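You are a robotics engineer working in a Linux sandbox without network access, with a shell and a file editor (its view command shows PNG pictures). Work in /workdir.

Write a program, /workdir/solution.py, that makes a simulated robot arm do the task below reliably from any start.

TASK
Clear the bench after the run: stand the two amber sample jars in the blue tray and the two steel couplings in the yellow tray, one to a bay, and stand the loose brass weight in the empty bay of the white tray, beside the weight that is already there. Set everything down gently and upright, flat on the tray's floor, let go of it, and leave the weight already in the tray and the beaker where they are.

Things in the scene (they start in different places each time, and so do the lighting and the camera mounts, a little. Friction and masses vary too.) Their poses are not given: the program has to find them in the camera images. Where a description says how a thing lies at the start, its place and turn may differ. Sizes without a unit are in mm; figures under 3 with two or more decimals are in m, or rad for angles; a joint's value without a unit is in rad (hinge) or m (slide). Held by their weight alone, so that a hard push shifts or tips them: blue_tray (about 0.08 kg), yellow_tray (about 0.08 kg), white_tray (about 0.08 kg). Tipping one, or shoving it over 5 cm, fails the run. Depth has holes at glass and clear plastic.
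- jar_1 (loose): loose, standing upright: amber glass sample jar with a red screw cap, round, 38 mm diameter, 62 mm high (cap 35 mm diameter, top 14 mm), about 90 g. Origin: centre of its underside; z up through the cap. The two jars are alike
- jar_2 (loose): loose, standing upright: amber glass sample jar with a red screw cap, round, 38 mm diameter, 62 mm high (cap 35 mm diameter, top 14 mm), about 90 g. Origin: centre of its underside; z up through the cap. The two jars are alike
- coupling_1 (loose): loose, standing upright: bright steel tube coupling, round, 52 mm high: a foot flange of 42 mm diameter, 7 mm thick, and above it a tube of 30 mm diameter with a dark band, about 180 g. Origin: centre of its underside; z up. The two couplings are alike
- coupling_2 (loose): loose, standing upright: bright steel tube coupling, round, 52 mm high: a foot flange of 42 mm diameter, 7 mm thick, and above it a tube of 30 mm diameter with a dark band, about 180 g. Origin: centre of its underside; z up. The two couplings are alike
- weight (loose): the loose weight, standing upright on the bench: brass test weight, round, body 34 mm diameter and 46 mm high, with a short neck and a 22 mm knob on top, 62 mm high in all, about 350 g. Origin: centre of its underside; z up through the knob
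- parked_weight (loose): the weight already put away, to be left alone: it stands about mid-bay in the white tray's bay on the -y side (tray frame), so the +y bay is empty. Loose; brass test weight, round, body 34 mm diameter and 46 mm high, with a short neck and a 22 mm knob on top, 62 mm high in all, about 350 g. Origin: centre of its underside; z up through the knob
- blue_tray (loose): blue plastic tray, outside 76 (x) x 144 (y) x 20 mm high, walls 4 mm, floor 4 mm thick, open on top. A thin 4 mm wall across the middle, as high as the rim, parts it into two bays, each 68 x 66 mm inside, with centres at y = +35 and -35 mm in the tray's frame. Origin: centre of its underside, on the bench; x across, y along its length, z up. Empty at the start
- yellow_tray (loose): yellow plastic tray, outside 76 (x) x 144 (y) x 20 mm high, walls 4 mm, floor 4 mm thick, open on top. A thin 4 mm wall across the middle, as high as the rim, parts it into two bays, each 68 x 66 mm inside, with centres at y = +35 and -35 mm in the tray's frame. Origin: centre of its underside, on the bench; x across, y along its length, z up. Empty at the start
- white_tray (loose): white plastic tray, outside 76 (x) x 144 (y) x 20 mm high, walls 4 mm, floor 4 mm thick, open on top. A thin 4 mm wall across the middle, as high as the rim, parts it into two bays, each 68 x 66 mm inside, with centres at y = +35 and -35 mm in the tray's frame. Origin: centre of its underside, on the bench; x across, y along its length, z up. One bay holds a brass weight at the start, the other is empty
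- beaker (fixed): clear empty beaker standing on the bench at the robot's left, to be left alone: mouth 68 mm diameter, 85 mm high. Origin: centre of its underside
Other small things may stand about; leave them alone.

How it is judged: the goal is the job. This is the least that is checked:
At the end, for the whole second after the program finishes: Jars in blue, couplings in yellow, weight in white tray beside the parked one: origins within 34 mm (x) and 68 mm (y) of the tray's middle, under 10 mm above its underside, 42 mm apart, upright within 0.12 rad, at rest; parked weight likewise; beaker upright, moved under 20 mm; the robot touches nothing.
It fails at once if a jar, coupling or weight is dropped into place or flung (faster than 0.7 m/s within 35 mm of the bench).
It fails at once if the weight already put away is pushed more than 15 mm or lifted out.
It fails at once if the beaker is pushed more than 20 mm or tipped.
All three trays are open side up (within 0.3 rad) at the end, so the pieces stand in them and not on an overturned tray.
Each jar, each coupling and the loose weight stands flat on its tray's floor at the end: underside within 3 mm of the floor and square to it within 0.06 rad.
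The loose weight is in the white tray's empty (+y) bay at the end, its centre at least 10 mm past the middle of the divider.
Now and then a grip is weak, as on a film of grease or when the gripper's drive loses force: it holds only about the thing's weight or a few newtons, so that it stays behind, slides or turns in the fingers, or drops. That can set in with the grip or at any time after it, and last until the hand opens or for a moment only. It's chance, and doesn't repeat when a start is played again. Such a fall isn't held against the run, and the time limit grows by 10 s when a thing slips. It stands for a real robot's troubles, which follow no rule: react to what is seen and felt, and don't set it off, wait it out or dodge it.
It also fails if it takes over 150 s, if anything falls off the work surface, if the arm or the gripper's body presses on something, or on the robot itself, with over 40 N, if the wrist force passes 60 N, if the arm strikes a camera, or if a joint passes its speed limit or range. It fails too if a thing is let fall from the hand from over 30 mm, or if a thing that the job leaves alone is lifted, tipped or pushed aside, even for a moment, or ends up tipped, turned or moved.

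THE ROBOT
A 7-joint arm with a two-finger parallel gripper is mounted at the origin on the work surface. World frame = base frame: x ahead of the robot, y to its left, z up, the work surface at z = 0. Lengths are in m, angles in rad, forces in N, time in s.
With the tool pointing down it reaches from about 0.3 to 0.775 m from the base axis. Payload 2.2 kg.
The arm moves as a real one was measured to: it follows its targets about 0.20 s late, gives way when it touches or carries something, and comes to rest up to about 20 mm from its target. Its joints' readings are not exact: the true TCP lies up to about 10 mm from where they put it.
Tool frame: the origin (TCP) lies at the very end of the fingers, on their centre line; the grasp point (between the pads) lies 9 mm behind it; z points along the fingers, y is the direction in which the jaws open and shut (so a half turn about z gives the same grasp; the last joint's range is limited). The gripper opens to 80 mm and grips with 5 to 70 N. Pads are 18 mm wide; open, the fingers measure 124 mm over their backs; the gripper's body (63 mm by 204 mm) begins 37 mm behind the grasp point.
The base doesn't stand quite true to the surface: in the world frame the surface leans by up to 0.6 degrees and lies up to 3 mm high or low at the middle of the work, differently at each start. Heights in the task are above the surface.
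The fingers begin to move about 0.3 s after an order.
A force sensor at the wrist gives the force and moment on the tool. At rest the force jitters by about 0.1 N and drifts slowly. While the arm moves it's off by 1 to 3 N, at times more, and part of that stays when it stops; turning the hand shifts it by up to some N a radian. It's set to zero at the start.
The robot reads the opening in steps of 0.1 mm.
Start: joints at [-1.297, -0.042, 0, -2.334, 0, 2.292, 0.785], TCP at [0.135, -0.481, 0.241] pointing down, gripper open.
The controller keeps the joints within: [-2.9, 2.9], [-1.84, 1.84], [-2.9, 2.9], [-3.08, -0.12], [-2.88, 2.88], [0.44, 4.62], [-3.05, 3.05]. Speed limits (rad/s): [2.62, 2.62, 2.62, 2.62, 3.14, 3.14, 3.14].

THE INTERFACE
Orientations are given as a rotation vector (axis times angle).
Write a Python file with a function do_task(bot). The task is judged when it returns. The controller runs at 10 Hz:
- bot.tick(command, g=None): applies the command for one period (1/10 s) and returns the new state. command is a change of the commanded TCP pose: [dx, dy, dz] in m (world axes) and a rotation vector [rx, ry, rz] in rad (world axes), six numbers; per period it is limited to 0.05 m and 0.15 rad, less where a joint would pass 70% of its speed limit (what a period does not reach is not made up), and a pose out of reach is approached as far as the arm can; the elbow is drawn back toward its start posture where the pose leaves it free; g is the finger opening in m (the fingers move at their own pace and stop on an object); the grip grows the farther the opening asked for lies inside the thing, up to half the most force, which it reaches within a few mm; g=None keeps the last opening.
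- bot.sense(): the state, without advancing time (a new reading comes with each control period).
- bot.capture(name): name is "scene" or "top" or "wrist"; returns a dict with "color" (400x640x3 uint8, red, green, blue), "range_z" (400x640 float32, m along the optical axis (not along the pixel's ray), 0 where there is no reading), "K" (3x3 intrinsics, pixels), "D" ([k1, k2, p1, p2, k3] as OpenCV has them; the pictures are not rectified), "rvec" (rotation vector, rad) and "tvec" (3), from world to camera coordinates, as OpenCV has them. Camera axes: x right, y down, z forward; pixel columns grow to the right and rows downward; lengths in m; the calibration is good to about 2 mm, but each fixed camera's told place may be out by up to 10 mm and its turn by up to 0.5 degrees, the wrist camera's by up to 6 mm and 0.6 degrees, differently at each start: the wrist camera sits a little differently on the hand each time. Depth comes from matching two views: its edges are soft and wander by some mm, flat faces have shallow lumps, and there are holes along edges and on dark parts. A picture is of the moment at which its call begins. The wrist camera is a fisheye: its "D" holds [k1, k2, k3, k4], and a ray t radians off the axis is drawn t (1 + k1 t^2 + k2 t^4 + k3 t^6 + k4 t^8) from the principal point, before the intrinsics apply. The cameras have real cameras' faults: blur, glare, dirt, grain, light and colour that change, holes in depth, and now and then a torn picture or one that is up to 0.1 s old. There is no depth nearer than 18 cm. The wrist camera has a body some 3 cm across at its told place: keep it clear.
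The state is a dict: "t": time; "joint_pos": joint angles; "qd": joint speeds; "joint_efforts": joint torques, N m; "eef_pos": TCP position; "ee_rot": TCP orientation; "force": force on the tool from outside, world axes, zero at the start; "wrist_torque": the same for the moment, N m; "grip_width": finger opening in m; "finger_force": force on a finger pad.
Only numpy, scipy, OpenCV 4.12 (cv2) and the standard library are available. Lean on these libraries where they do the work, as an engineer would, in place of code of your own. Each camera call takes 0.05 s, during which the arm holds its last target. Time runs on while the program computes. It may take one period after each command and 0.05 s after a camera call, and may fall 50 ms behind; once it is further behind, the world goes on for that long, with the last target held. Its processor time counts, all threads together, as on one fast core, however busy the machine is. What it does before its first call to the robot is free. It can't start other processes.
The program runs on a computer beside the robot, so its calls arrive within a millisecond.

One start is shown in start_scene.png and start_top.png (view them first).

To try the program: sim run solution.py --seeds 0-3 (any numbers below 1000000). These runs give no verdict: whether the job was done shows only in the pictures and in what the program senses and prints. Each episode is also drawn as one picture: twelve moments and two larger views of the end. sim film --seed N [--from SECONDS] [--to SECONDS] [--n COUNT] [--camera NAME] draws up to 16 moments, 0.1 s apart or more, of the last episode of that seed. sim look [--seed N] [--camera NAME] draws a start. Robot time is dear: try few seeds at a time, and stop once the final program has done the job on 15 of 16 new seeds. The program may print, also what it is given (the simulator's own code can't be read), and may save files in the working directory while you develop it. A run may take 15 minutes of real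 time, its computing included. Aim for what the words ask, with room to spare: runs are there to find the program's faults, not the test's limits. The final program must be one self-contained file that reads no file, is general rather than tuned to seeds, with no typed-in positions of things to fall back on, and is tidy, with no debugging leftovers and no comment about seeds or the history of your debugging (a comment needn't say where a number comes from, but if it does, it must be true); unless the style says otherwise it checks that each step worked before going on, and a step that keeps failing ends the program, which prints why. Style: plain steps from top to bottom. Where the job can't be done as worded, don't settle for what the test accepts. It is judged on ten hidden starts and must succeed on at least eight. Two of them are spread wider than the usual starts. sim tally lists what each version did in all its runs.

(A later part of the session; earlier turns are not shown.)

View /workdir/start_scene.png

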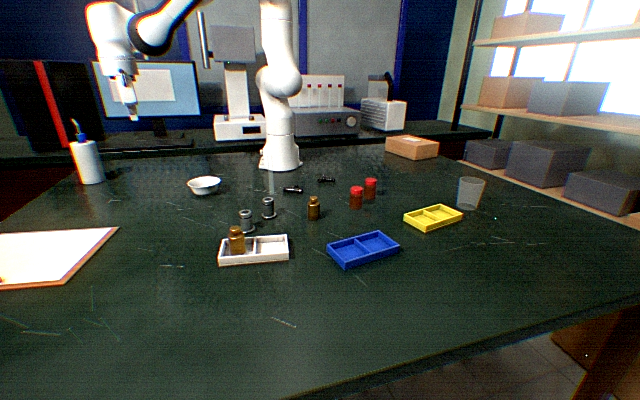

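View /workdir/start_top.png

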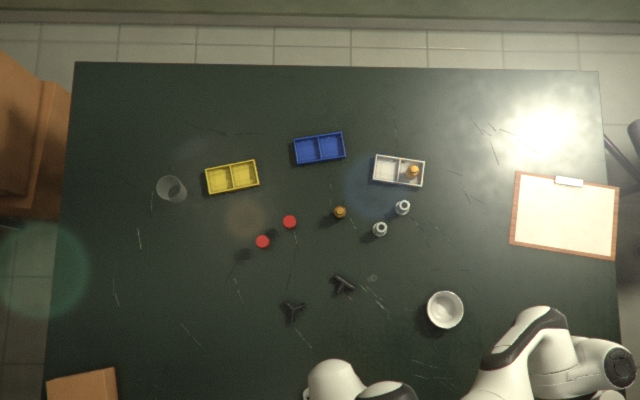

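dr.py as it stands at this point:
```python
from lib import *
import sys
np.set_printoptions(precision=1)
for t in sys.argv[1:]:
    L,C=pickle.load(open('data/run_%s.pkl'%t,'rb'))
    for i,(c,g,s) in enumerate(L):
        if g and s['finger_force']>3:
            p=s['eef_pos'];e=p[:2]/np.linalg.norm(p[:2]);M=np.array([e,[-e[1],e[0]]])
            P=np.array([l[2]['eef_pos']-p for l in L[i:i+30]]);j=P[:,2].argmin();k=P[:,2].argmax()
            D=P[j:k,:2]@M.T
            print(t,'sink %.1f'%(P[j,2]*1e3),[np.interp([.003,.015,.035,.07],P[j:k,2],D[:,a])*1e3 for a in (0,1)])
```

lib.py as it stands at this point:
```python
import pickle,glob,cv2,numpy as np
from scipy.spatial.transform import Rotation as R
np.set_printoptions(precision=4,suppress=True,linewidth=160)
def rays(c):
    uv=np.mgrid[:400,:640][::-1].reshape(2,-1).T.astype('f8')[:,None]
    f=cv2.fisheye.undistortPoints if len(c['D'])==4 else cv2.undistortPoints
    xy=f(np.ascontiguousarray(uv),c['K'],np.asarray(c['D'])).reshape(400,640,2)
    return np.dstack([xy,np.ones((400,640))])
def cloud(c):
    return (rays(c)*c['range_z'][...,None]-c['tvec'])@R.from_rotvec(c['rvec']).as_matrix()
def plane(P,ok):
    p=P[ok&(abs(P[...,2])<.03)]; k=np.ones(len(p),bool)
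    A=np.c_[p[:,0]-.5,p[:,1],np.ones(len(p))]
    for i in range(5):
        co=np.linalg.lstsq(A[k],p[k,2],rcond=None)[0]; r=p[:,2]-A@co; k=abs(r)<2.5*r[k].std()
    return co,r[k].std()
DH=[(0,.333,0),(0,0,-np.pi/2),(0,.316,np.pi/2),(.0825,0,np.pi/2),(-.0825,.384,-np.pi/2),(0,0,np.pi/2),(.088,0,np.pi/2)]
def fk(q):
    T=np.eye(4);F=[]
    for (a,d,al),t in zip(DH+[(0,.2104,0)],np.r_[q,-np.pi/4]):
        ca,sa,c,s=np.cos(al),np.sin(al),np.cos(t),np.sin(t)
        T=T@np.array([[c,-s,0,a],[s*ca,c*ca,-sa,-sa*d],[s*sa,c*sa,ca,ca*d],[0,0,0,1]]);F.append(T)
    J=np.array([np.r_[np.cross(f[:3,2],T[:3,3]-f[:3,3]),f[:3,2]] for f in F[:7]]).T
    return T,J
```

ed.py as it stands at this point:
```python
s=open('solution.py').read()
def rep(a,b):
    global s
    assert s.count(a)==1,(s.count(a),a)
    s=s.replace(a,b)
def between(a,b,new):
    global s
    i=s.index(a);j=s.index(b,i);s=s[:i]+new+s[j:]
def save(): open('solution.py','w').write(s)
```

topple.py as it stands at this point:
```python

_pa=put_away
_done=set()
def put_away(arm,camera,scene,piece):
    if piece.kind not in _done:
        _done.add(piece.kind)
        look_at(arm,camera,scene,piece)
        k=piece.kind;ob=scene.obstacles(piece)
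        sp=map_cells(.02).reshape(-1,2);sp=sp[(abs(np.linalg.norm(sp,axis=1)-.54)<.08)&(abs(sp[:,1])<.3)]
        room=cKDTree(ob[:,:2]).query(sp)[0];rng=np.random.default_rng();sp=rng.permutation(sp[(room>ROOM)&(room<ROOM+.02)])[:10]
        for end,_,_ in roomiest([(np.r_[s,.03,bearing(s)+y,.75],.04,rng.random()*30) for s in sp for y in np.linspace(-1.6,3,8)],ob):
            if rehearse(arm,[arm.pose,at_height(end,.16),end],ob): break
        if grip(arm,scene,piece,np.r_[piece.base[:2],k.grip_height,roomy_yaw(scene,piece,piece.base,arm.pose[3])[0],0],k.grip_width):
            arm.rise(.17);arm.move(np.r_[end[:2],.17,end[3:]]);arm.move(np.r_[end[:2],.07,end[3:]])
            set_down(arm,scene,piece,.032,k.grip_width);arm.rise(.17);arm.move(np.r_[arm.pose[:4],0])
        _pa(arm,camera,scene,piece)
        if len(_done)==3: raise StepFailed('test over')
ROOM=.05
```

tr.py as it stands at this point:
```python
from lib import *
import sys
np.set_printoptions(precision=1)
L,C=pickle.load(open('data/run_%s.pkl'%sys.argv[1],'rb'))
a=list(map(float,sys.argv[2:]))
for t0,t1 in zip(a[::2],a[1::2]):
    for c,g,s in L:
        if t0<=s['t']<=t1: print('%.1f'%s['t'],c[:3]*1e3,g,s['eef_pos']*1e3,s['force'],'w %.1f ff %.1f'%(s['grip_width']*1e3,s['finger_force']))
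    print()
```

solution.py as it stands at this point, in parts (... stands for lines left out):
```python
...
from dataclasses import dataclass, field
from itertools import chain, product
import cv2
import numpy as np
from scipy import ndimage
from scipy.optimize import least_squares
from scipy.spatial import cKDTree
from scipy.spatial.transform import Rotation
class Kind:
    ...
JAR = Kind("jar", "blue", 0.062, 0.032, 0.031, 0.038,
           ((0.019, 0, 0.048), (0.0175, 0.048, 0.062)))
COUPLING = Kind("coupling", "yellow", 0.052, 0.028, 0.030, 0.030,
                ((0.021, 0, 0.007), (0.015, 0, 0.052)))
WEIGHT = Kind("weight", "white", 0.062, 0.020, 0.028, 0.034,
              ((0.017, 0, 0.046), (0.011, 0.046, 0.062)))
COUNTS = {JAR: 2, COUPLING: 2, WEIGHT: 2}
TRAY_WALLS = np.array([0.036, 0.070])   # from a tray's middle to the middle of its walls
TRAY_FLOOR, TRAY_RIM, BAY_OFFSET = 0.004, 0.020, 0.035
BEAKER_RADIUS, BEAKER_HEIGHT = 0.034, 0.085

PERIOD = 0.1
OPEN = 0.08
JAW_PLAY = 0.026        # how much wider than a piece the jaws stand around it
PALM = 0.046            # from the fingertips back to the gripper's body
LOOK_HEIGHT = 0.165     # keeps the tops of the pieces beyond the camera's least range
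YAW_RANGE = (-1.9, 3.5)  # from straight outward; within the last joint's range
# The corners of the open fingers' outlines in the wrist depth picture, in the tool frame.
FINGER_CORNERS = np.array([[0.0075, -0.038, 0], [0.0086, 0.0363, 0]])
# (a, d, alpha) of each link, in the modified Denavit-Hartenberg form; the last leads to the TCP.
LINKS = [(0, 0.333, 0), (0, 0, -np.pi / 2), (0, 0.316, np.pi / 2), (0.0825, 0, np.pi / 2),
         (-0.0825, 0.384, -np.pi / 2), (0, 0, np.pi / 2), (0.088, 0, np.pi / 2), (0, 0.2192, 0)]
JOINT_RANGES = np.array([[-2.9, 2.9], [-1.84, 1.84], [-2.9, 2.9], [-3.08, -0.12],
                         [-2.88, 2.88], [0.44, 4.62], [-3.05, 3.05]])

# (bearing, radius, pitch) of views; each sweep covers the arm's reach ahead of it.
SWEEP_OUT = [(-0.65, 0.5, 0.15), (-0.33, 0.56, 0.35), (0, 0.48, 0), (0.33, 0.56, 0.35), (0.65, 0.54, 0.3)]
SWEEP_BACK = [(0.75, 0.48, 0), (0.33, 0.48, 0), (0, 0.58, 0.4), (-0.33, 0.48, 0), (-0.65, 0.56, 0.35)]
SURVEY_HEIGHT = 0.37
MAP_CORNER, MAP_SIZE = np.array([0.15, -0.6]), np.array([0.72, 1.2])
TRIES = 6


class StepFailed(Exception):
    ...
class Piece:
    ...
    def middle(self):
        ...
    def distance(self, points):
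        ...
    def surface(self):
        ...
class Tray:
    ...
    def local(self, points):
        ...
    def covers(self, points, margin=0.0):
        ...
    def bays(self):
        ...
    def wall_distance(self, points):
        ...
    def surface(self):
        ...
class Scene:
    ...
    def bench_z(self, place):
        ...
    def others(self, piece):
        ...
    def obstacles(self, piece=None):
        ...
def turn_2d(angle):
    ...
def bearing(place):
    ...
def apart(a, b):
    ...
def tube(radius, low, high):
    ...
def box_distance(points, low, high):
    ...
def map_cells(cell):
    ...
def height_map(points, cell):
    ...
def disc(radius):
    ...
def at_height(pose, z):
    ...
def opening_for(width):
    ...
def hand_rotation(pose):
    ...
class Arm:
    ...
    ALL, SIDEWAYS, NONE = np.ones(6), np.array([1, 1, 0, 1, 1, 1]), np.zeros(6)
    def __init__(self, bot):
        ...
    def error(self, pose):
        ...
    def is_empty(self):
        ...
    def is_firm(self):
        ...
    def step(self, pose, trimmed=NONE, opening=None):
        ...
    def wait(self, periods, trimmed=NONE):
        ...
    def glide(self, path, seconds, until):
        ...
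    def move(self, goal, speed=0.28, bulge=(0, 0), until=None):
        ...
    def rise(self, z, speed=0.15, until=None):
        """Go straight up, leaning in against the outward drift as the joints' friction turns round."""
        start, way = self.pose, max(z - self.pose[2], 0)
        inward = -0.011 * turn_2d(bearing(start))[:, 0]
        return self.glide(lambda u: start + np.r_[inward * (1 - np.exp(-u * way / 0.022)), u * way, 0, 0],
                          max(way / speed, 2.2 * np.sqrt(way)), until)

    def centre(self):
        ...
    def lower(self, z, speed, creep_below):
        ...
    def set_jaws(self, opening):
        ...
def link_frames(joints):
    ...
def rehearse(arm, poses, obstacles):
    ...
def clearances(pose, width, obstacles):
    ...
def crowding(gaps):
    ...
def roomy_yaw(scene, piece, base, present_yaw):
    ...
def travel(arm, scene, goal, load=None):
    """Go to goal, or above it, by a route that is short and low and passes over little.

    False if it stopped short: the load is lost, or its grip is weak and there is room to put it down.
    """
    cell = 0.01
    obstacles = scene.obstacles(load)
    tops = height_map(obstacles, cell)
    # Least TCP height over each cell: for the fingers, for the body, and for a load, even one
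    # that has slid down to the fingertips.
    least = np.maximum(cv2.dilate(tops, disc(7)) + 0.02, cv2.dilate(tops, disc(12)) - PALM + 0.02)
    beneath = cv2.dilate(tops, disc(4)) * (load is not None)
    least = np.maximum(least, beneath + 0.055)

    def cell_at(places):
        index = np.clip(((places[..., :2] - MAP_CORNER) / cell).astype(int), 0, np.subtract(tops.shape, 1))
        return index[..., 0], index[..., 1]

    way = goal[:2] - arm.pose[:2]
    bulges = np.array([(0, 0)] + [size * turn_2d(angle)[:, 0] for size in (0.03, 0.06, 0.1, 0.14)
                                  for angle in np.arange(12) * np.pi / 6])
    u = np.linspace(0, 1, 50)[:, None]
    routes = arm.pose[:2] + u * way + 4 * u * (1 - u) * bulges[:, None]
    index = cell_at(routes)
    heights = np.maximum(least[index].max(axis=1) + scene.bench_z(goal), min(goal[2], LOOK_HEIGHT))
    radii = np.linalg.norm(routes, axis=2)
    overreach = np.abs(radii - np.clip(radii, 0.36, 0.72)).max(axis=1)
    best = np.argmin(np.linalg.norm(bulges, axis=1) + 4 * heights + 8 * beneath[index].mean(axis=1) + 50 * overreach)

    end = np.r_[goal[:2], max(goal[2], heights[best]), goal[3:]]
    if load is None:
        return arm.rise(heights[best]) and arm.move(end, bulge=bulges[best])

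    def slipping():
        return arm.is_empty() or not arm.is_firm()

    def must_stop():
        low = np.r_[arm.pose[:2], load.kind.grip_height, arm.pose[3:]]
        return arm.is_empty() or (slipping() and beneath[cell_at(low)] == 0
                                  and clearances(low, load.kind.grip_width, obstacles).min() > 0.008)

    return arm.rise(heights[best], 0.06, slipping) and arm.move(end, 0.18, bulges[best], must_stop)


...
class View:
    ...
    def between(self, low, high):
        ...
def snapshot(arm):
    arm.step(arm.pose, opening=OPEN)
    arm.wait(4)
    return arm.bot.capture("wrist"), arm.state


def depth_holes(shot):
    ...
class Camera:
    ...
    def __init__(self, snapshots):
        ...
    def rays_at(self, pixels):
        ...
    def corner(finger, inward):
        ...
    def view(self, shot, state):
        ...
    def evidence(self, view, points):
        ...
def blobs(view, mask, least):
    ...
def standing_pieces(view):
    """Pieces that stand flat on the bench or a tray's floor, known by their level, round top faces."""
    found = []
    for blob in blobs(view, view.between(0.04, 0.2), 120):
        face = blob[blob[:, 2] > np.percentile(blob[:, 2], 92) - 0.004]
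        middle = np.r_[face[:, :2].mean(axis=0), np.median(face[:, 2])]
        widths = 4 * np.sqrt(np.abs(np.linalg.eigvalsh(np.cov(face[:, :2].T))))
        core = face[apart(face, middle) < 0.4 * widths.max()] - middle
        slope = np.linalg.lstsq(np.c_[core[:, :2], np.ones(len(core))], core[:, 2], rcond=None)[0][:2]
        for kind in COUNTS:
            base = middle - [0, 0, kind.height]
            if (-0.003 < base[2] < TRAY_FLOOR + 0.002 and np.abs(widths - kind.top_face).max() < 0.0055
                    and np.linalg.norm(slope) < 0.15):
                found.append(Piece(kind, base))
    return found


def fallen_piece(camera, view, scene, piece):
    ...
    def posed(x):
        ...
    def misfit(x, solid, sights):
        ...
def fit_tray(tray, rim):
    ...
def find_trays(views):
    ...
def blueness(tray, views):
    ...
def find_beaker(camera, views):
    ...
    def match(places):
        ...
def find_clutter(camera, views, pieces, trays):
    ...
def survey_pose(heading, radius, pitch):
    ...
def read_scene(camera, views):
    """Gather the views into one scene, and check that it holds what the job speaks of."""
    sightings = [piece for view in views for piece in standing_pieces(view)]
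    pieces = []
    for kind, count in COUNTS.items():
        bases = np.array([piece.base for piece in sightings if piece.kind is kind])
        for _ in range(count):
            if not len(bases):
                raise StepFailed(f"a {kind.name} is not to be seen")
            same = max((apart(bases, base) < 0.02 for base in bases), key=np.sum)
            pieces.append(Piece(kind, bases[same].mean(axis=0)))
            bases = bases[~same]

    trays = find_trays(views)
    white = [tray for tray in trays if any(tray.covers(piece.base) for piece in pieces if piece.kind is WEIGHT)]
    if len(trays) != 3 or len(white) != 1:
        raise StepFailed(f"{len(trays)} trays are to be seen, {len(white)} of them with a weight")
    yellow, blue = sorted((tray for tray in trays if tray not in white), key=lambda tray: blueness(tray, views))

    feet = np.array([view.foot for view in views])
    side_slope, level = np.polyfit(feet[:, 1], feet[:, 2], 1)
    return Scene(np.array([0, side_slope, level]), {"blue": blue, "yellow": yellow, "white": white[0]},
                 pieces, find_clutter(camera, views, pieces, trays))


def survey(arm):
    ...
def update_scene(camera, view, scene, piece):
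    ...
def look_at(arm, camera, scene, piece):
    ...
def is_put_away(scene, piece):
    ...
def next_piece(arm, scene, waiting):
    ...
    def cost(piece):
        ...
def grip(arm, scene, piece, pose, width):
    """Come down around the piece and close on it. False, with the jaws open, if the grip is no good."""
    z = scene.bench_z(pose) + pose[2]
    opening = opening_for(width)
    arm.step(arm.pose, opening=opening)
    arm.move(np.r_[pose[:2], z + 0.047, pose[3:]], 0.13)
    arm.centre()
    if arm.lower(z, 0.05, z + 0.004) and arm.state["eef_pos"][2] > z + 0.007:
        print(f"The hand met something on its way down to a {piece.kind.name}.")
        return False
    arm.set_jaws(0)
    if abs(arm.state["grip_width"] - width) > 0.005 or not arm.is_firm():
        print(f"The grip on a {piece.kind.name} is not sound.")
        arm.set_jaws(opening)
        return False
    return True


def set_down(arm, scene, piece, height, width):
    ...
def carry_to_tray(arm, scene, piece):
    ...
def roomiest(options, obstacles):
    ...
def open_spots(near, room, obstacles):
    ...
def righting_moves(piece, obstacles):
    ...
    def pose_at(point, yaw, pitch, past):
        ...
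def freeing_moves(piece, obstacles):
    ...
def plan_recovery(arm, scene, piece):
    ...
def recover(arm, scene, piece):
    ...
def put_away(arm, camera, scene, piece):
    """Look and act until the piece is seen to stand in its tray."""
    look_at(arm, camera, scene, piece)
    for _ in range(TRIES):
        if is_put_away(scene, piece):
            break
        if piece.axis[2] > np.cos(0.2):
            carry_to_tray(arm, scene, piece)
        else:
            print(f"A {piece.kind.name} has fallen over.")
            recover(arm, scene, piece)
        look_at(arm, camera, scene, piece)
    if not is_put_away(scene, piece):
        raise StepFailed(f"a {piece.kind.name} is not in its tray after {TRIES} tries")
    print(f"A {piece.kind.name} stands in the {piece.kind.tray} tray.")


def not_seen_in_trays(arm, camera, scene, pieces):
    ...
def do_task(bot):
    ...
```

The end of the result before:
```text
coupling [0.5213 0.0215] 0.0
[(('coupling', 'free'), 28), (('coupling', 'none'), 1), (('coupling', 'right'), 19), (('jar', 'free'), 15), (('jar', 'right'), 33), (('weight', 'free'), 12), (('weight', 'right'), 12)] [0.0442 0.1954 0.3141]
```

```bash
cd /workdir; sed -i 's/len(_done)==3/len(_done)==2/' topple.py; cat solution.py harness.py topple.py > dev2.py; sim run dev2.py --seeds 3;  cat solution.py harness.py > dev.py; sim run dev.py --seeds 5-8 > out.txt; grep -v look_at out.txt; grep -B1 stands out.txt | grep look_at; python3 dr.py $(awk '/ tag /{print $2}' out.txt)
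```

```text
seed 3: ran (99.52 s, 1.12 s of it while the program computed)
  peaks (forces smoothed over 0.04 s; joint_speed as a share of its limit): {'wrist_N': 5.26, 'joint_speed': 0.69}
  printed:
      8.0 survey [-0.9  0.5  2.4]
      10.2 look_at coupling [480.7 348.6   0.1] [0. 0. 1.] in tray [135.4 -36.7]
      13.7 grip True yaw [1.3 0. ] err [-1.4 -0.8 -0.   1.   1.7 -0.9] w 0.0298 f 34.9 [-0.9 -0.5 -0.5]
      21.9 set_down err [-1.9  0.6  1.7  3.1  9.7 -5.4]
      27.1 look_at coupling [520.1 171.   21.4] [ 1.   0.1 -0.1] in tray [ 66.4 131.6]
    A coupling has fallen over.
      33.2 grip True yaw [ 0.1 -0.6] err [ 0.8  0.4  0.7  0.4 -0.5  0.3] w 0.0294 f 34.9 [-0.5  0.1  0.3]
      42.4 set_down err [-1.7  0.5  8.5  0.4  2.   0.5]
      45.7 look_at coupling [372.8 292.5   0.2] [0. 0. 1.] in tray [232.2  36.9]
      48.9 grip True yaw [2.4 0. ] err [ 0.1  0.3  0.9  3.5  3.5 -2.3] w 0.0298 f 35.0 [-1.1 -1.1  1.9]
      54.1 set_down err [-1.7 -1.  -3.2 -1.3 -0.4  0.4]
      56.5 look_at coupling [614.7 325.1   4.2] [0. 0. 1.] in tray [  2.8 -32.4]
    A coupling stands in the yellow tray.
      58.4 look_at jar [497.7  58.6  -0.1] [0. 0. 1.] in tray [-132.   -45.7]
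      61.7 grip True yaw [1.4 0. ] err [-1.5 -0.5  1.3 -3.9 -0.5  2.5] w 0.0371 f 34.8 [-0.7 -0.6  0.8]
      69.0 set_down err [-0.1 -0.2  6.8 -2.   1.  -2.4]
      72.4 look_at jar [574.8 -13.7  18.6] [ 0.7 -0.8 -0. ] in tray [ -58.3 -121.4]
    A jar has fallen over.
      77.3 grip True yaw [2.3 0.8] err [-1.3  0.2 -0.1 -0.3  2.3 -0.1] w 0.0368 f 35.0 [-0.3 -0.6 -0.6]
      85.4 set_down err [-0.9 -0.   4.5  1.5  4.2 -3.9]
      88.2 look_at jar [469.6  35.5  -0.1] [0. 0. 1.] in tray [-161.1  -67.4]
      91.2 grip True yaw [1.8 0. ] err [-1.7 -0.4  1.3 -3.7 -0.8  1.7] w 0.0371 f 34.9 [-0.9 -0.6  0.4]
      96.4 set_down err [-0.2 -0.   3.1  1.5 -1.1 -0.1]
      98.1 look_at jar [626.5 144.9   3.9] [0. 0. 1.] in tray [ 0.3 36.3]
    A jar stands in the blue tray.
    Stopped: test over.
    tag 18876
seed 3 drawn, picture: /workdir/pics/film_20_3.png
1 run
seed 5: ran (81.55 s, 0.45 s of it while the program computed)
  peaks (forces smoothed over 0.04 s; joint_speed as a share of its limit): {'wrist_N': 4.36, 'joint_speed': 0.44}
  printed:
      8.0 survey [-4.1 -0.4 -2.7]
      13.8 grip True yaw [0.7 0. ] err [-1.5 -0.6  1.4  4.9  4.9 -2.8] w 0.0371 f 35.0 [-0.3 -1.8  0.1]
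      20.4 set_down err [-0.4 -0.3  3.1 -2.8 -0.8  0.9]
    A jar stands in the blue tray.
      27.1 grip True yaw [0.7 0. ] err [-1.1 -0.7  1.2 -0.   0.4  0.2] w 0.0298 f 35.0 [-0.3 -1.3 -0. ]
      34.9 set_down err [-0.8  0.7  0.2 -0.6  4.1 -7.9]
    A coupling stands in the yellow tray.
      41.5 grip True yaw [0.2 0. ] err [-0.2 -0.2  0.9  0.8  0.4 -0.1] w 0.0332 f 35.0 [-0.7 -1.4  0.5]
      48.4 set_down err [-2.1 -0.2 -0.  -0.2  5.  -0.5]
    A weight stands in the white tray.
      56.0 grip True yaw [0.3 0. ] err [ 1.3 -0.1  1.2 -1.   0.1  1.6] w 0.0296 f 35.0 [-0.8 -1.  -0.1]
      62.4 set_down err [-0.7  1.2  0.9  0.5  0.9 -0. ]
    A coupling stands in the yellow tray.
      68.7 grip True yaw [0.7 0. ] err [-1.3  0.4  0.9 -0.6 -0.5 -0.8] w 0.0370 f 35.0 [-0.9 -1.9 -0.1]
      76.2 set_down err [-0.4 -0.   3.  -0.3 -0.4 -0. ]
    A jar stands in the blue tray.
    The bench is cleared.
    tag 32633
seed 6: ran (80.2 s, 0.45 s of it while the program computed)
  peaks (forces smoothed over 0.04 s; joint_speed as a share of its limit): {'wrist_N': 4.58, 'joint_speed': 0.47}
  printed:
      8.0 survey [-0.6 -1.1  4.6]
      13.6 grip True yaw [0.7 0. ] err [-1.4 -1.   1.3  2.4  1.4 -1.2] w 0.0370 f 35.0 [-2.1 -1.4  0.2]
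      18.9 set_down err [-0.1 -0.1  5.3 -2.  -2.3 -3.3]
    A jar stands in the blue tray.
      25.2 grip True yaw [-0.4  0. ] err [-0.7 -0.3  1.1  0.2  0.6 -0.6] w 0.0298 f 35.0 [-1.3 -0.1  0.3]
      32.4 set_down err [-0.6  0.5  2.3  0.5  0.7 -0.2]
    A coupling stands in the yellow tray.
      39.0 grip True yaw [0.6 0. ] err [ 0.3  0.5  0.9  2.6 -0.4 -9.4] w 0.0332 f 35.0 [-2.6 -0.5  1.1]
      45.9 set_down err [-2.  -0.2  0.6 -0.9  4.3 -0. ]
    A weight stands in the white tray.
      52.1 grip True yaw [1.5 0. ] err [ 0.2 -0.2  1.1 -1.3  0.3 -0.4] w 0.0298 f 35.0 [-1.9 -1.7  0.1]
      58.1 set_down err [-1.   0.9  1.1 -0.3  2.7 -9.1]
    A coupling stands in the yellow tray.
      64.3 grip True yaw [1.2 0. ] err [ 0.6  0.   1.   1.7 -0.8 -1.5] w 0.0370 f 35.0 [-1.8 -1.5  0.1]
      72.8 set_down err [-0.4 -0.3  4.2 -0.3 -0.1 -0.1]
    A jar stands in the blue tray.
    A coupling stands in the yellow tray.
    The bench is cleared.
    tag 67484
seed 7: ran (83.86 s, 0.46 s of it while the program computed)
  peaks (forces smoothed over 0.04 s; joint_speed as a share of its limit): {'wrist_N': 4.92, 'joint_speed': 0.49}
  printed:
      8.0 survey [-0.6  2.   1.7]
      14.5 grip True yaw [-0.3  0. ] err [-1.6 -1.1  1.4  1.6  1.8 -1.2] w 0.0298 f 35.0 [-1.   0.1  0.1]
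      25.3 set_down err [-0.7 -0.8 -0.3 -7.5  2.   2.5]
    A coupling stands in the yellow tray.
      31.4 grip True yaw [-0.2  0. ] err [-0.8  0.   1.3  0.1  0.1 -2.1] w 0.0370 f 35.0 [-0.4  0.2 -0.4]
      37.7 set_down err [ 0.1 -0.7  3.6  0.7  0.1  5.8]
    A jar stands in the blue tray.
      44.5 grip True yaw [-0.2  0. ] err [ 0.5  0.   0.9 -1.3 -0.6 -0. ] w 0.0298 f 35.0 [-0.7  0.1  0. ]
      49.5 set_down err [-0.7 -1.7  1.4 -9.1 -1.7  6.1]
    A coupling stands in the yellow tray.
      57.1 grip True yaw [-0.9  0. ] err [-1.   1.2  1.2  0.7 -0.9 -9.8] w 0.0332 f 35.0 [-0.8  0.5  1.3]
      62.5 set_down err [-2.6  0.3 -1.4 -0.1  6.1  1.1]
    A weight stands in the white tray.
      69.6 grip True yaw [-1.3  0. ] err [ 2.  -2.1  0.  -2.1  2.1 -0.7] w 0.0370 f 35.0 [ 0.2 -0.5 -0.1]
      78.5 set_down err [-0.4 -0.5  2.4 -0.4  0.   2.2]
    A jar stands in the blue tray.
    The bench is cleared.
    tag 61173
seed 8: ran (78.56 s, 0.46 s of it while the program computed)
  peaks (forces smoothed over 0.04 s; joint_speed as a share of its limit): {'wrist_N': 4.72, 'joint_speed': 0.52}
  printed:
      8.0 survey [1.1 2.9 1.6]
      13.7 grip True yaw [0.7 0. ] err [-1.4 -1.1  0.9  2.2  0.6 -1.1] w 0.0370 f 35.0 [2.4 1.2 0.5]
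      23.0 set_down err [-0.3  0.5  2.3  0.3 -0.3  0.1]
    A jar stands in the blue tray.
      29.4 grip True yaw [0.7 0. ] err [-0.9  0.5  1.2 -0.9  2.   0.8] w 0.0298 f 34.9 [2.2 1.2 0.2]
      38.2 set_down err [-0.6 -0.7  1.7  0.4  2.2 10.3]
    A coupling stands in the yellow tray.
      44.6 grip True yaw [0.6 0. ] err [-0.7 -0.5  1.  -0.6  0.2 -0.5] w 0.0298 f 35.0 [2.6 1.2 0. ]
      49.5 set_down err [-1.4  0.6  0.9  2.4  2.3 -8.7]
    A coupling stands in the yellow tray.
      55.9 grip True yaw [1. 0.] err [-1.6 -0.3  1.1 -1.9  0.2  0.4] w 0.0332 f 34.9 [2.3 1.6 0.5]
      61.4 set_down err [-2.2  0.3 -1.1  0.3  4.4 -0.4]
    A weight stands in the white tray.
      67.8 grip True yaw [1.1 0. ] err [-0.7  0.2  0.7  1.  -0.9 -2.4] w 0.0370 f 35.0 [ 2.4  1.4 -0.4]
      73.3 set_down err [-0.7 -0.1  1.9 -3.6  2.2  2.7]
    A jar stands in the blue tray.
    The bench is cleared.
    tag 39789
seed 5 drawn, picture: /workdir/pics/film_24_5.png
seed 6 drawn, picture: /workdir/pics/film_24_6.png
seed 7 drawn, picture: /workdir/pics/film_24_7.png
seed 8 drawn, picture: /workdir/pics/film_24_8.png
4 run
      22.1 look_at jar [687.  234.8   3.8] [0. 0. 1.] in tray [  1.1 -31.1]
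      36.5 look_at coupling [ 572.3 -184.1    4. ] [0. 0. 1.] in tray [ 1.6 38.1]
      50.0 look_at weight [576.6  72.3   3.6] [0. 0. 1.] in tray [  0.1 -29.2]
      64.0 look_at coupling [ 593.3 -113.6    4. ] [0. 0. 1.] in tray [ -2.7 -33.3]
      78.0 look_at jar [682.9 169.    3.9] [0. 0. 1.] in tray [-1.9 33.7]
      20.6 look_at jar [584.8 328.9   3.7] [0. 0. 1.] in tray [  0.3 -33.5]
      34.0 look_at coupling [ 571.8 -268.     3.8] [0. 0. 1.] in tray [ 0.2 33.2]
      47.5 look_at weight [652.4  86.2   3.5] [0. 0. 1.] in tray [  0.3 -33.9]
      59.9 look_at coupling [ 579.7 -197.8    3.9] [0. 0. 1.] in tray [ -1.1 -35.6]
      74.5 look_at jar [583.6 261.6   3.5] [0. 0. 1.] in tray [-3.2 33.2]
      78.8 look_at coupling [ 571.7 -266.8    3.9] [0. 0. 1.] in tray [ 0.6 32.3]
      27.0 look_at coupling [587.3  89.2   3.9] [0. 0. 1.] in tray [ -5.4 -36.4]
      39.4 look_at jar [556.6 350.4   3.7] [0. 0. 1.] in tray [  2.8 -29. ]
      51.2 look_at coupling [582.6 159.5   3.9] [0. 0. 1.] in tray [ 0.7 32.1]
      64.2 look_at weight [ 550.8 -180.3    3.4] [0. 0. 1.] in tray [  2.8 -34.6]
      80.2 look_at jar [552.5 284.1   3.6] [0. 0. 1.] in tray [-2.1 35.5]
      24.7 look_at jar [ 535.  -306.9    3.9] [0. 0. 1.] in tray [ -1.4 -34.2]
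      39.9 look_at coupling [594.3 273.4   4.2] [0. 0. 1.] in tray [ -0.8 -32.3]
      51.2 look_at coupling [589.6 205.5   4.1] [0. 0. 1.] in tray [-0.5 34.6]
      63.1 look_at weight [667.   -3.8   3.8] [0. 0. 1.] in tray [  1.1 -31.3]
      75.0 look_at jar [ 528.4 -237.9    4.1] [0. 0. 1.] in tray [ 1.1 34.1]
32633 sink -4.4 [array([1.9, 4.8, 7. , 8. ]), array([-0. , -0.1, -0.2, -0.2])]
32633 sink -1.2 [array([1.6, 4.6, 6.9, 8.5]), array([-0.7, -0.6, -0.4, -0.1])]
32633 sink -0.0 [array([1.6, 5. , 7.2, 8.8]), array([ 0.3,  0.1, -0.4, -1. ])]
32633 sink -2.2 [array([1.4, 4.3, 6.5, 7.9]), array([-0. ,  0. ,  0.1,  0.2])]
32633 sink -4.4 [array([1.8, 4.7, 6.8, 7.8]), array([ 0.1,  0. , -0.1, -0.2])]
67484 sink -5.0 [array([1.7, 4.4, 6.4, 7.3]), array([-0.8, -0.7, -0.6, -0.3])]
67484 sink -2.9 [array([1.7, 4.6, 6.8, 8. ]), array([-0.3, -0.2, -0. ,  0.3])]
67484 sink -0.0 [array([1.7, 5.3, 7.9, 9.2]), array([-0.1, -0.1, -0.3, -0.6])]
67484 sink -1.4 [array([1.8, 4.9, 7.2, 8.6]), array([-0.5, -0.4, -0.2,  0.1])]
67484 sink -3.5 [array([1.6, 4.4, 6.5, 7.6]), array([ 0.2,  0. , -0.2, -0.5])]
61173 sink -1.5 [array([2.6, 5.6, 7.9, 9.2]), array([0.4, 0.5, 0.8, 1.2])]
61173 sink -4.6 [array([2.2, 4.8, 6.8, 7.7]), array([0.9, 0.8, 0.7, 0.6])]
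61173 sink -3.1 [array([1.8, 4.5, 6.4, 7.4]), array([0.9, 1.1, 1.4, 1.9])]
61173 sink 0.0 [array([2.3, 5.8, 8.1, 9.6]), array([1.1, 1.2, 1.6, 2.1])]
61173 sink -2.5 [array([1.6, 4.6, 6.7, 7.8]), array([ 0.2,  0.1, -0.2, -0.5])]
39789 sink -3.6 [array([1.7, 4.4, 6.4, 7.7]), array([-0.5, -0.3, -0.1,  0.3])]
39789 sink -1.8 [array([1.8, 5.1, 7.5, 8.9]), array([ 0.2,  0.1, -0.1, -0.3])]
39789 sink -1.5 [array([1.5, 4.7, 7. , 8.4]), array([-0.8, -0.8, -0.8, -0.9])]
39789 sink 0.0 [array([1.8, 5.6, 8.2, 9.7]), array([-0.1, -0.1,  0. ,  0.3])]
39789 sink -2.9 [array([1.6, 4.3, 6.4, 7.7]), array([0.1, 0.2, 0.5, 0.9])]
```

```bash
cd /workdir; cat > o5.py <<'E'
from lib import *
import solution as S
np.set_printoptions(precision=1)
for tag in '17942 92387 32633 67484 61173 39789'.split():
    L,C=pickle.load(open('data/run_%s.pkl'%tag,'rb'));cam=S.Camera(C[:5]);V=[cam.view(*x) for x in C];sc=S.read_scene(cam,V[:5])
    print(tag,[sum(S.apart(q.base,p.base)<.02 for v in V[:5] for q in S.standing_pieces(v)).item() for p in sc.pieces])
    for k,t in sc.trays.items():
        f=lambda v:S.fit_tray(t,v.points[v.between(.011,.024)])
        near=min(V[:5],key=lambda v:S.apart(v.foot,t.middle));n,seen=f(near)
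        print('  ',k,(n.middle-t.middle)*1e3,round(seen,2),'close',*[np.r_[(f(v)[0].middle-t.middle)*1e3,f(v)[1]] for v in V[5:] if S.apart(v.foot,t.middle)<.05 and v.eye[2]<.3])
E
python3 o5.py
```

```text
17942 [3, 2, 5, 3, 4, 1]
   blue [0.3 0.7] 1.0 close [3.  2.7 0.9] [2.7 1.8 1. ]
   yellow [0.9 1.1] 0.15 close [ 2.6 -0.1  1. ] [3.1 0.9 0.9]
   white [0.2 0.3] 1.0 close [ 1.9 -0.1  1. ]
92387 [3, 2, 5, 5, 3, 1]
   blue [ 0.3 -0.8] 1.0 close [2.4 0.5 1. ] [ 1.7 -0.7  0.9]
   yellow [0.5 1.3] 1.0 close [1.7 3.8 1. ] [1.3 2.7 1. ]
   white [ 0.4 -0.2] 0.99 close [ 0.1 -1.4  1. ]
32633 [3, 3, 3, 3, 4, 3]
   blue [0.2 0.1] 1.0 close [2.8 3.3 1. ] [2.9 2.3 0.9]
   yellow [ 0.1 -0.7] 1.0 close [2.6 0.6 1. ] [3.2 2.4 0.9]
   white [ 0.7 -0.6] 0.71 close [3.  4.9 0.9]
67484 [3, 2, 4, 3, 3, 3]
   blue [0.5 0.6] 1.0 close [1.8 3.  0.9] [1.  2.4 0.9]
   yellow [ 0.7 -0.5] 1.0 close [ 0.4 -2.1  1. ] [ 1.  -0.3  0.9] [ 0.4 -1.8  1. ]
   white [0.8 0.7] 1.0 close [ 1.4 -0.6  1. ]
61173 [3, 3, 3, 3, 3, 3]
   blue [0.6 3.7] 1.0 close [4.7 5.4 0.9] [4.2 3.6 0.9]
   yellow [0.6 2.8] 1.0 close [4.  2.3 1. ] [4.8 4.2 1. ]
   white [-0.4 -0.7] 1.0 close [ 3.4 -0.3  1. ]
39789 [3, 2, 4, 3, 3, 3]
   blue [0.3 0.5] 1.0 close [ 1.5 -2.   1. ] [ 2.1 -0.9  0.9]
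   yellow [0.2 1.4] 1.0 close [1. 3. 1.] [1.2 1.7 1. ]
   white [0. 0.] 0.0 close [2.4 1.9 0.9]
```

```bash
cd /workdir; cat > o6.py <<'E'
from lib import *
import solution as S
from solution import apart
np.set_printoptions(precision=1)
A=[]
for tag in '17942 92387 32633 67484 61173 39789'.split():
    L,C=pickle.load(open('data/run_%s.pkl'%tag,'rb'));cam=S.Camera(C[:5]);V=[cam.view(*x) for x in C]
    for i,view in enumerate(V):
      ok=S.standing_pieces(view)
      for blob in S.blobs(view, view.between(0.04, 0.2), 120):
        face = blob[blob[:, 2] > np.percentile(blob[:, 2], 92) - 0.004]
        middle = np.r_[face[:, :2].mean(axis=0), np.median(face[:, 2])]
        widths = 4 * np.sqrt(np.abs(np.linalg.eigvalsh(np.cov(face[:, :2].T))))
        core = face[apart(face, middle) < 0.4 * widths.max()] - middle
        slope = np.linalg.norm(np.linalg.lstsq(np.c_[core[:, :2], np.ones(len(core))], core[:, 2], rcond=None)[0][:2])
        l=(middle-view.eye)@view.rotation;px=cv2.fisheye.distortPoints((l[:2]/l[2])[None,None],*cam.lens)[0,0]
        m=[p for p in ok if apart(p.base,middle)<.005]
        if m: A.append((m[0].kind.name,abs(px-[350,190]).max()<60 and view.eye[2]<.3,np.r_[widths*1e3,slope*100,m[0].base[2]*1e3]))
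        elif 30<px[0]<610 and 25<px[1]<290 or (i<5 and middle[2]>.064): print(tag,i,px,middle*1e3,widths*1e3,round(slope,2))
for k in ('jar','coupling','weight'):
  for c in (0,1):
    a=np.array([x[2] for x in A if x[0]==k and x[1]==c]);print(k,c,len(a),*np.percentile(a,[0,50,100],axis=0))
E
python3 o6.py
```

```text
17942 2 [616.8   2.2] [ 633.1 -299.9   65.9] [ 7.3 18.4] 0.06
17942 2 [  2.5 395.2] [ 35.3 595.6  68.9] [16.1 31.5] 0.24
17942 5 [598.9 285.2] [447.8 212.5  61.9] [19.  21.2] 0.16
17942 14 [329.8 120. ] [616.4 275.4  65.9] [12.  28.9] 0.04
92387 0 [261.1   2.5] [ 570.3 -349.9   64.7] [ 7.9 19.1] 0.38
92387 2 [  5.1 393.4] [ 33.4 593.4  65.3] [10.6 34.7] 0.09
92387 4 [601.2 238.7] [598.   60.5  60.8] [17.9 20.7] 0.17
92387 8 [447.5 110.7] [ 575.6 -347.9   65.3] [12.8 21.2] 0.14
92387 12 [106.1  84.3] [670.8 -69.2  57.3] [ 2.2 18.1] 0.44
32633 0 [ 39.4 215.6] [569.9   1.9  64.9] [14.4 21. ] 0.1
32633 8 [233.4 278.8] [ 501.1 -132.1   45.7] [13.7 31.5] 0.18
32633 11 [429.7  30.2] [569.6  77.2  50. ] [18.8 34.9] 0.19
32633 11 [547.8  83.8] [567.7  13.3  64. ] [13.5 24.9] 0.1
32633 13 [567.1  39.6] [ 560.4 -188.7   54.5] [11.6 30. ] 0.06
32633 14 [333.5  83.6] [685.2 227.7  65.7] [19.5 33.8] 0.02
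67484 2 [  2.9 395.5] [ 35.3 597.4  68.2] [18.8 27.1] 0.32
67484 6 [579.7 284.5] [482.5 218.3  51.8] [22.3 29.5] 0.09
67484 7 [ 85.  139.4] [571.3 330.2  65.5] [11.7 31.9] 0.03
67484 10 [314.4  85.5] [638.6 146.7  57.2] [28.7 31.4] 0.17
67484 14 [330.3 107.3] [579.4 314.9  64. ] [ 7.  28.1] 0.14
67484 15 [607.7 236.7] [ 573.5 -259.2   55.7] [20.5 29.9] 0.06
61173 7 [184.9  57.1] [581.1  89.1  55.8] [20.6 30.9] 0.02
61173 11 [188.8  39.6] [ 534.6 -250.4   49.6] [16.2 35.2] 0.13
61173 12 [423.5  82.9] [ 544.9 -246.3   58.3] [29.1 30.9] 0.11
39789 2 [  4.  386.5] [ 43.8 599.8  68.8] [22.5 33.2] 0.22
jar 0 53 [26.8 30.7  0.4 -0.9] [30.1 32.9  1.7 -0.2] [32.5 36.6  6.6  3.9]
jar 1 25 [31.6 32.7  0.1 -0.5] [32.1 33.7  0.7  0.1] [32.8 34.5  1.7  4.1]
coupling 0 80 [22.6 24.9  0.3 -0.9] [25.4 28.1  3.3 -0. ] [28.8 31.8 10.7  4.2]
coupling 1 24 [26.6 28.2  0.3 -0.1] [27.6 29.   1.6  3.8] [28.1 29.7  3.1  4.2]
weight 0 53 [14.9 17.5  0.4 -1.5] [17.8 19.9  5.6  3.1] [20.1 22.3 13.5  3.8]
weight 1 12 [19.1 20.   1.3 -0.7] [19.7 20.5  2.1  1.6] [20.2 21.1  3.7  3.8]
```

```bash
cd /workdir; python3 - <<'E'
from ed import *
rep("LOOK_HEIGHT = 0.165","LOOK_HEIGHT = 0.175")
rep("(-0.65, 0.5, 0.15)","(-0.65, 0.52, 0.25)")
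rep('''np.abs(widths - kind.top_face).max() < 0.0055
                    and np.linalg.norm(slope) < 0.15):''','''np.linalg.norm(slope) < 0.2
                    and (np.abs(widths - kind.top_face) < [0.007, 0.0055]).all()):''')
rep("bases = bases[~same]","bases = bases[apart(bases, pieces[-1].base) > 0.035]")
between('        inward = -0.011','    def lower','''        inward = -0.02 * turn_2d(bearing(start))[:, 0]
        arrived = self.glide(lambda u: start + np.r_[inward * (1 - np.exp(-u * way / 0.022)), u * way, 0, 0],
                             max(way / speed, 2.2 * np.sqrt(way)), until)
        if not arrived:
            self.step(at_height(start, self.pose[2]))
        return arrived

    def settle(self):
        """Come to rest, and make up any way that was lost to the arm's speed limits."""
        self.wait(3)
        for _ in range(25):
            error = self.error(self.pose)
            if np.abs(error[:3]).max() < 0.012 and np.linalg.norm(error[3:]) < 0.06:
                return
            self.wait(1, self.ALL)

    def centre(self):
        """Hold the pose until the hand is truly over it."""
        self.settle()
        for _ in range(10):
            if np.linalg.norm(self.error(self.pose)[:2]) < 0.003:
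                return
            self.wait(1, self.SIDEWAYS)

''')
rep('''    arm.wait(4)
    return arm.bot''','''    arm.wait(1)
    arm.settle()
    return arm.bot''')
rep("beneath + 0.055","beneath + 0.06")
rep('''    def slipping():
        return arm.is_empty() or not arm.is_firm()
''','''    gripped = arm.state["grip_width"]

    def slipping():
        return not arm.is_firm() or abs(arm.state["grip_width"] - gripped) > 0.002
''')
rep('''    print(f"A {piece.kind.name} stands in the {piece.kind.tray} tray.")''','''    off = min(apart(bay, piece.base) for bay in scene.trays[piece.kind.tray].bays())
    print(f"A {piece.kind.name} stands in the {piece.kind.tray} tray, {1000 * off:.0f} mm from the middle of its bay.")''')
rep("arm.move(np.r_[pose[:2], z + 0.047, pose[3:]], 0.13)","arm.move(at_height(pose, z + 0.047), 0.13)")
save()
E
cat solution.py harness.py > dev.py; sim run dev.py --seeds 10-11 > out.txt; cat out.txt; python3 dr.py $(awk '/ tag /{print $2}' out.txt)
```

```text
seed 10: ran (97.43 s, 0.43 s of it while the program computed)
  peaks (forces smoothed over 0.04 s; joint_speed as a share of its limit): {'wrist_N': 5.08, 'joint_speed': 0.47}
  printed:
      8.1 survey [ 3.2  4.6 -2.3]
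      10.9 look_at jar [549.3 337.9  -0.2] [0. 0. 1.] in tray [ 101.9 -139.9]
      14.6 grip True yaw [2.1 0. ] err [-1.6 -0.5  0.2  3.1  3.5 -2.8] w 0.0370 f 35.0 [ 0.8 -0.1 -0.1]
      20.8 set_down err [ 0.1 -0.2  6.2 -2.8 -1.5  1.6]
      22.7 look_at jar [632.6 218.4   3.8] [0. 0. 1.] in tray [  0.6 -34.2]
    A jar stands in the blue tray, 1 mm from the middle of its bay.
      24.5 look_at weight [416.1 208.   -0.4] [0. 0. 1.] in tray [ 220.1 -429.7]
      27.5 grip True yaw [2.1 0. ] err [-1.1 -0.6  0.9 -0.8 -0.3  1.5] w 0.0332 f 35.0 [ 0.2 -0.7  0.8]
      35.0 set_down err [-2.7  1.4 -0.8  1.6  6.2 -6.4]
      36.9 look_at weight [ 605.8 -202.9    3.7] [0. 0. 1.] in tray [ -1.8 -35.6]
    A weight stands in the white tray, 2 mm from the middle of its bay.
      39.0 look_at coupling [ 512.5 -211.    -0.1] [0. 0. 1.] in tray [-203.2 -181.5]
    The grip on a coupling is not sound.
      42.7 grip False yaw [0.2 0. ] err [ 0.8 -1.3  0.5 -4.6  2.  10.5] w 0.0543 f 0.0 [ 0.2 -1.3  0.1]
      44.6 look_at coupling [ 512.1 -211.2   -0.1] [0. 0. 1.] in tray [-203.6 -181.6]
      48.2 grip True yaw [0.2 0. ] err [-1.5  0.4  1.3 -0.6  0.6 -4.3] w 0.0298 f 35.0 [ 0.2 -0.8 -0. ]
    The grip on a coupling failed on the way.
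      53.0 set_down err [-1.8  0.1 -3.3  0.1  3.5 -0.9]
      54.9 look_at coupling [ 543.2 -114.4    0. ] [0. 0. 1.] in tray [-157.8  -90.8]
      58.0 grip True yaw [-0.1  0. ] err [ 0.7  0.2 -0.3  3.9 -0.2  8. ] w 0.0298 f 35.0 [ 0.2 -1.   0.2]
      63.3 set_down err [-1.1  0.5  2.4  3.3  1.6 -0.3]
      65.2 look_at coupling [692.4 -35.9   4. ] [0. 0. 1.] in tray [  0.3 -35.2]
    A coupling stands in the yellow tray, 0 mm from the middle of its bay.
      66.9 look_at coupling [496.7 -11.    0.1] [0. 0. 1.] in tray [-188.4   22.4]
      70.1 grip True yaw [-0.  0.] err [-0.8  0.4  0.9  6.1  0.2  0. ] w 0.0298 f 35.0 [ 0.3 -1.1  0.1]
      75.5 set_down err [-0.6 -1.2  3.6 -9.4  0.5  4.3]
      77.4 look_at coupling [681.   32.8   4. ] [0. 0. 1.] in tray [ 0.4 33.1]
    A coupling stands in the yellow tray, 2 mm from the middle of its bay.
      79.6 look_at jar [ 425.  -274.2    0. ] [0. 0. 1.] in tray [120.1 486.8]
      83.3 grip True yaw [-0.9  0. ] err [ 0.1  0.6  1.   0.1  0.2 -9.8] w 0.0371 f 35.0 [-0.1 -0.   0.4]
      91.7 set_down err [-0.1 -0.4  4.3  0.9 -0.3  7.3]
      93.6 look_at jar [623.2 150.5   3.9] [0. 0. 1.] in tray [-2.7 33.3]
    A jar stands in the blue tray, 3 mm from the middle of its bay.
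    The bench is cleared.
    tag 16570
seed 11: ran (86.31 s, 0.46 s of it while the program computed)
  peaks (forces smoothed over 0.04 s; joint_speed as a share of its limit): {'wrist_N': 5.5, 'joint_speed': 0.49}
  printed:
      8.1 survey [ 4.  -0.6 -0.5]
      10.4 look_at coupling [539.8 204.3  -0.2] [0. 0. 1.] in tray [ 90.4 112.3]
      14.1 grip True yaw [1. 0.] err [-1.6 -0.6 -0.1 -0.1  0.7 -1.1] w 0.0298 f 35.0 [0.3 0.8 0. ]
      19.6 set_down err [-1.1  0.3  0.5  2.7  3.5  0.5]
      21.5 look_at coupling [655.5 331.2   3.8] [0. 0. 1.] in tray [  3.  -31.2]
    A coupling stands in the yellow tray, 5 mm from the middle of its bay.
      23.2 look_at jar [521.5 130.1  -0.3] [0. 0. 1.] in tray [ 102.8 -266.7]
      26.5 grip True yaw [1.2 0. ] err [ 0.5 -1.1  1.  -7.4 -1.   3.2] w 0.0370 f 35.0 [0.4 0.4 1.8]
    The grip on a jar failed on the way.
      28.5 set_down err [ 0.6 -0.7 10.8 -2.9 -2.8 -4.9]
      30.5 look_at jar [520.  130.4  -0.3] [0. 0. 1.] in tray [ 104.3 -266.7]
      33.7 grip True yaw [1.2 0. ] err [-0.9 -0.3  1.1 -0.6  0.3 -1.2] w 0.0371 f 35.0 [0.2 0.7 0.2]
      40.6 set_down err [-0.6  0.1  2.4 -5.1  1.8 -2.6]
      42.5 look_at jar [ 564.8 -119.4    3.7] [0. 0. 1.] in tray [  2.9 -35.3]
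    A jar stands in the blue tray, 3 mm from the middle of its bay.
      43.9 look_at coupling [482.7 -93.9  -0.2] [0. 0. 1.] in tray [ 96.  418.2]
      47.6 grip True yaw [0.2 0. ] err [ 0.8 -1.   0.7  3.9 -0.1 -2.7] w 0.0299 f 26.7 [0.1 0.2 0.6]
      54.6 set_down err [-1.3 -0.3  0.2 -1.3  2.4 -0. ]
      56.5 look_at coupling [647.2 267.3   3.8] [0. 0. 1.] in tray [-0.3 32.1]
    A coupling stands in the yellow tray, 3 mm from the middle of its bay.
      58.3 look_at weight [560.   45.3  -0.7] [0. 0. 1.] in tray [-143.5  116. ]
      61.5 grip True yaw [1. 0.] err [-0.8 -0.3  1.2 -2.8  0.6  0.9] w 0.0333 f 34.9 [-0.1  0.7  0.9]
      67.0 set_down err [-1.9 -0.2 -1.3 -1.8  4.1 -1.9]
      68.9 look_at weight [703.6 -35.7   3.4] [0. 0. 1.] in tray [-4.  34.9]
    A weight stands in the white tray, 4 mm from the middle of its bay.
      71.0 look_at jar [ 479.1 -312.1   -0.4] [0. 0. 1.] in tray [ 41.5 172.7]
      75.1 grip True yaw [1. 0.] err [ 1.7 -1.5 -0.4 -3.4  2.8 -0.9] w 0.0369 f 35.0 [-0.1  0.9  0.8]
      80.8 set_down err [ 0.6  0.6  7.2  2.6 -3.  -0. ]
      82.7 look_at jar [ 551.1 -187.3    3.4] [0. 0. 1.] in tray [-0.2 32. ]
    A jar stands in the blue tray, 3 mm from the middle of its bay.
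    The bench is cleared.
    tag 63451
seed 10 drawn, picture: /workdir/pics/film_26_10.png
seed 11 drawn, picture: /workdir/pics/film_26_11.png
2 run
16570 sink -5.6 [array([ 0.2,  0.8,  0.6, -0.1]), array([-0.1, -0.2, -0.2, -0.1])]
16570 sink -0.0 [array([2.1, 2.9, 2.7, 2. ]), array([-0.3, -0.4, -0.2,  0.2])]
16570 sink -0.0 [array([-0.5, -1.6, -2.6, -3.1]), array([0.3, 0.4, 0.7, 1.4])]
16570 sink -1.0 [array([ 0.3,  0.2, -0.4, -0.7]), array([0.8, 0.7, 0.6, 0.4])]
16570 sink -1.7 [array([0.3, 1.1, 1.2, 0.4]), array([-0.2, -0.1,  0. ,  0.1])]
16570 sink -3.7 [array([0.5, 1.3, 1.3, 0.5]), array([0.7, 0.7, 0.8, 1.3])]
16570 sink -4.2 [array([-0.2,  0.4,  0.1, -0.6]), array([ 0.3,  0.2,  0.1, -0.2])]
63451 sink -2.2 [array([1.1, 1.7, 2.4, 1.8]), array([ 0.1,  0.1,  0. , -0. ])]
63451 sink -3.0 [array([ 0.4,  0.1, -0.3, -0.3]), array([-0.2, -0.3, -0.3, -0.3])]
63451 sink -2.7 [array([ 0.4,  0.6,  0.2, -0.1]), array([-0.8, -0.8, -0.5,  0. ])]
63451 sink -0.6 [array([0.4, 1.3, 1.5, 0.9]), array([-0.7, -0.6, -0.7, -0.8])]
63451 sink 0.0 [array([1.4, 2.3, 2.8, 2.2]), array([-0.2, -0.3, -0.3, -0.2])]
63451 sink -4.2 [array([-0.7, -0.6, -1. , -1.2]), array([-0.8, -0.8, -1. , -1.1])]
```

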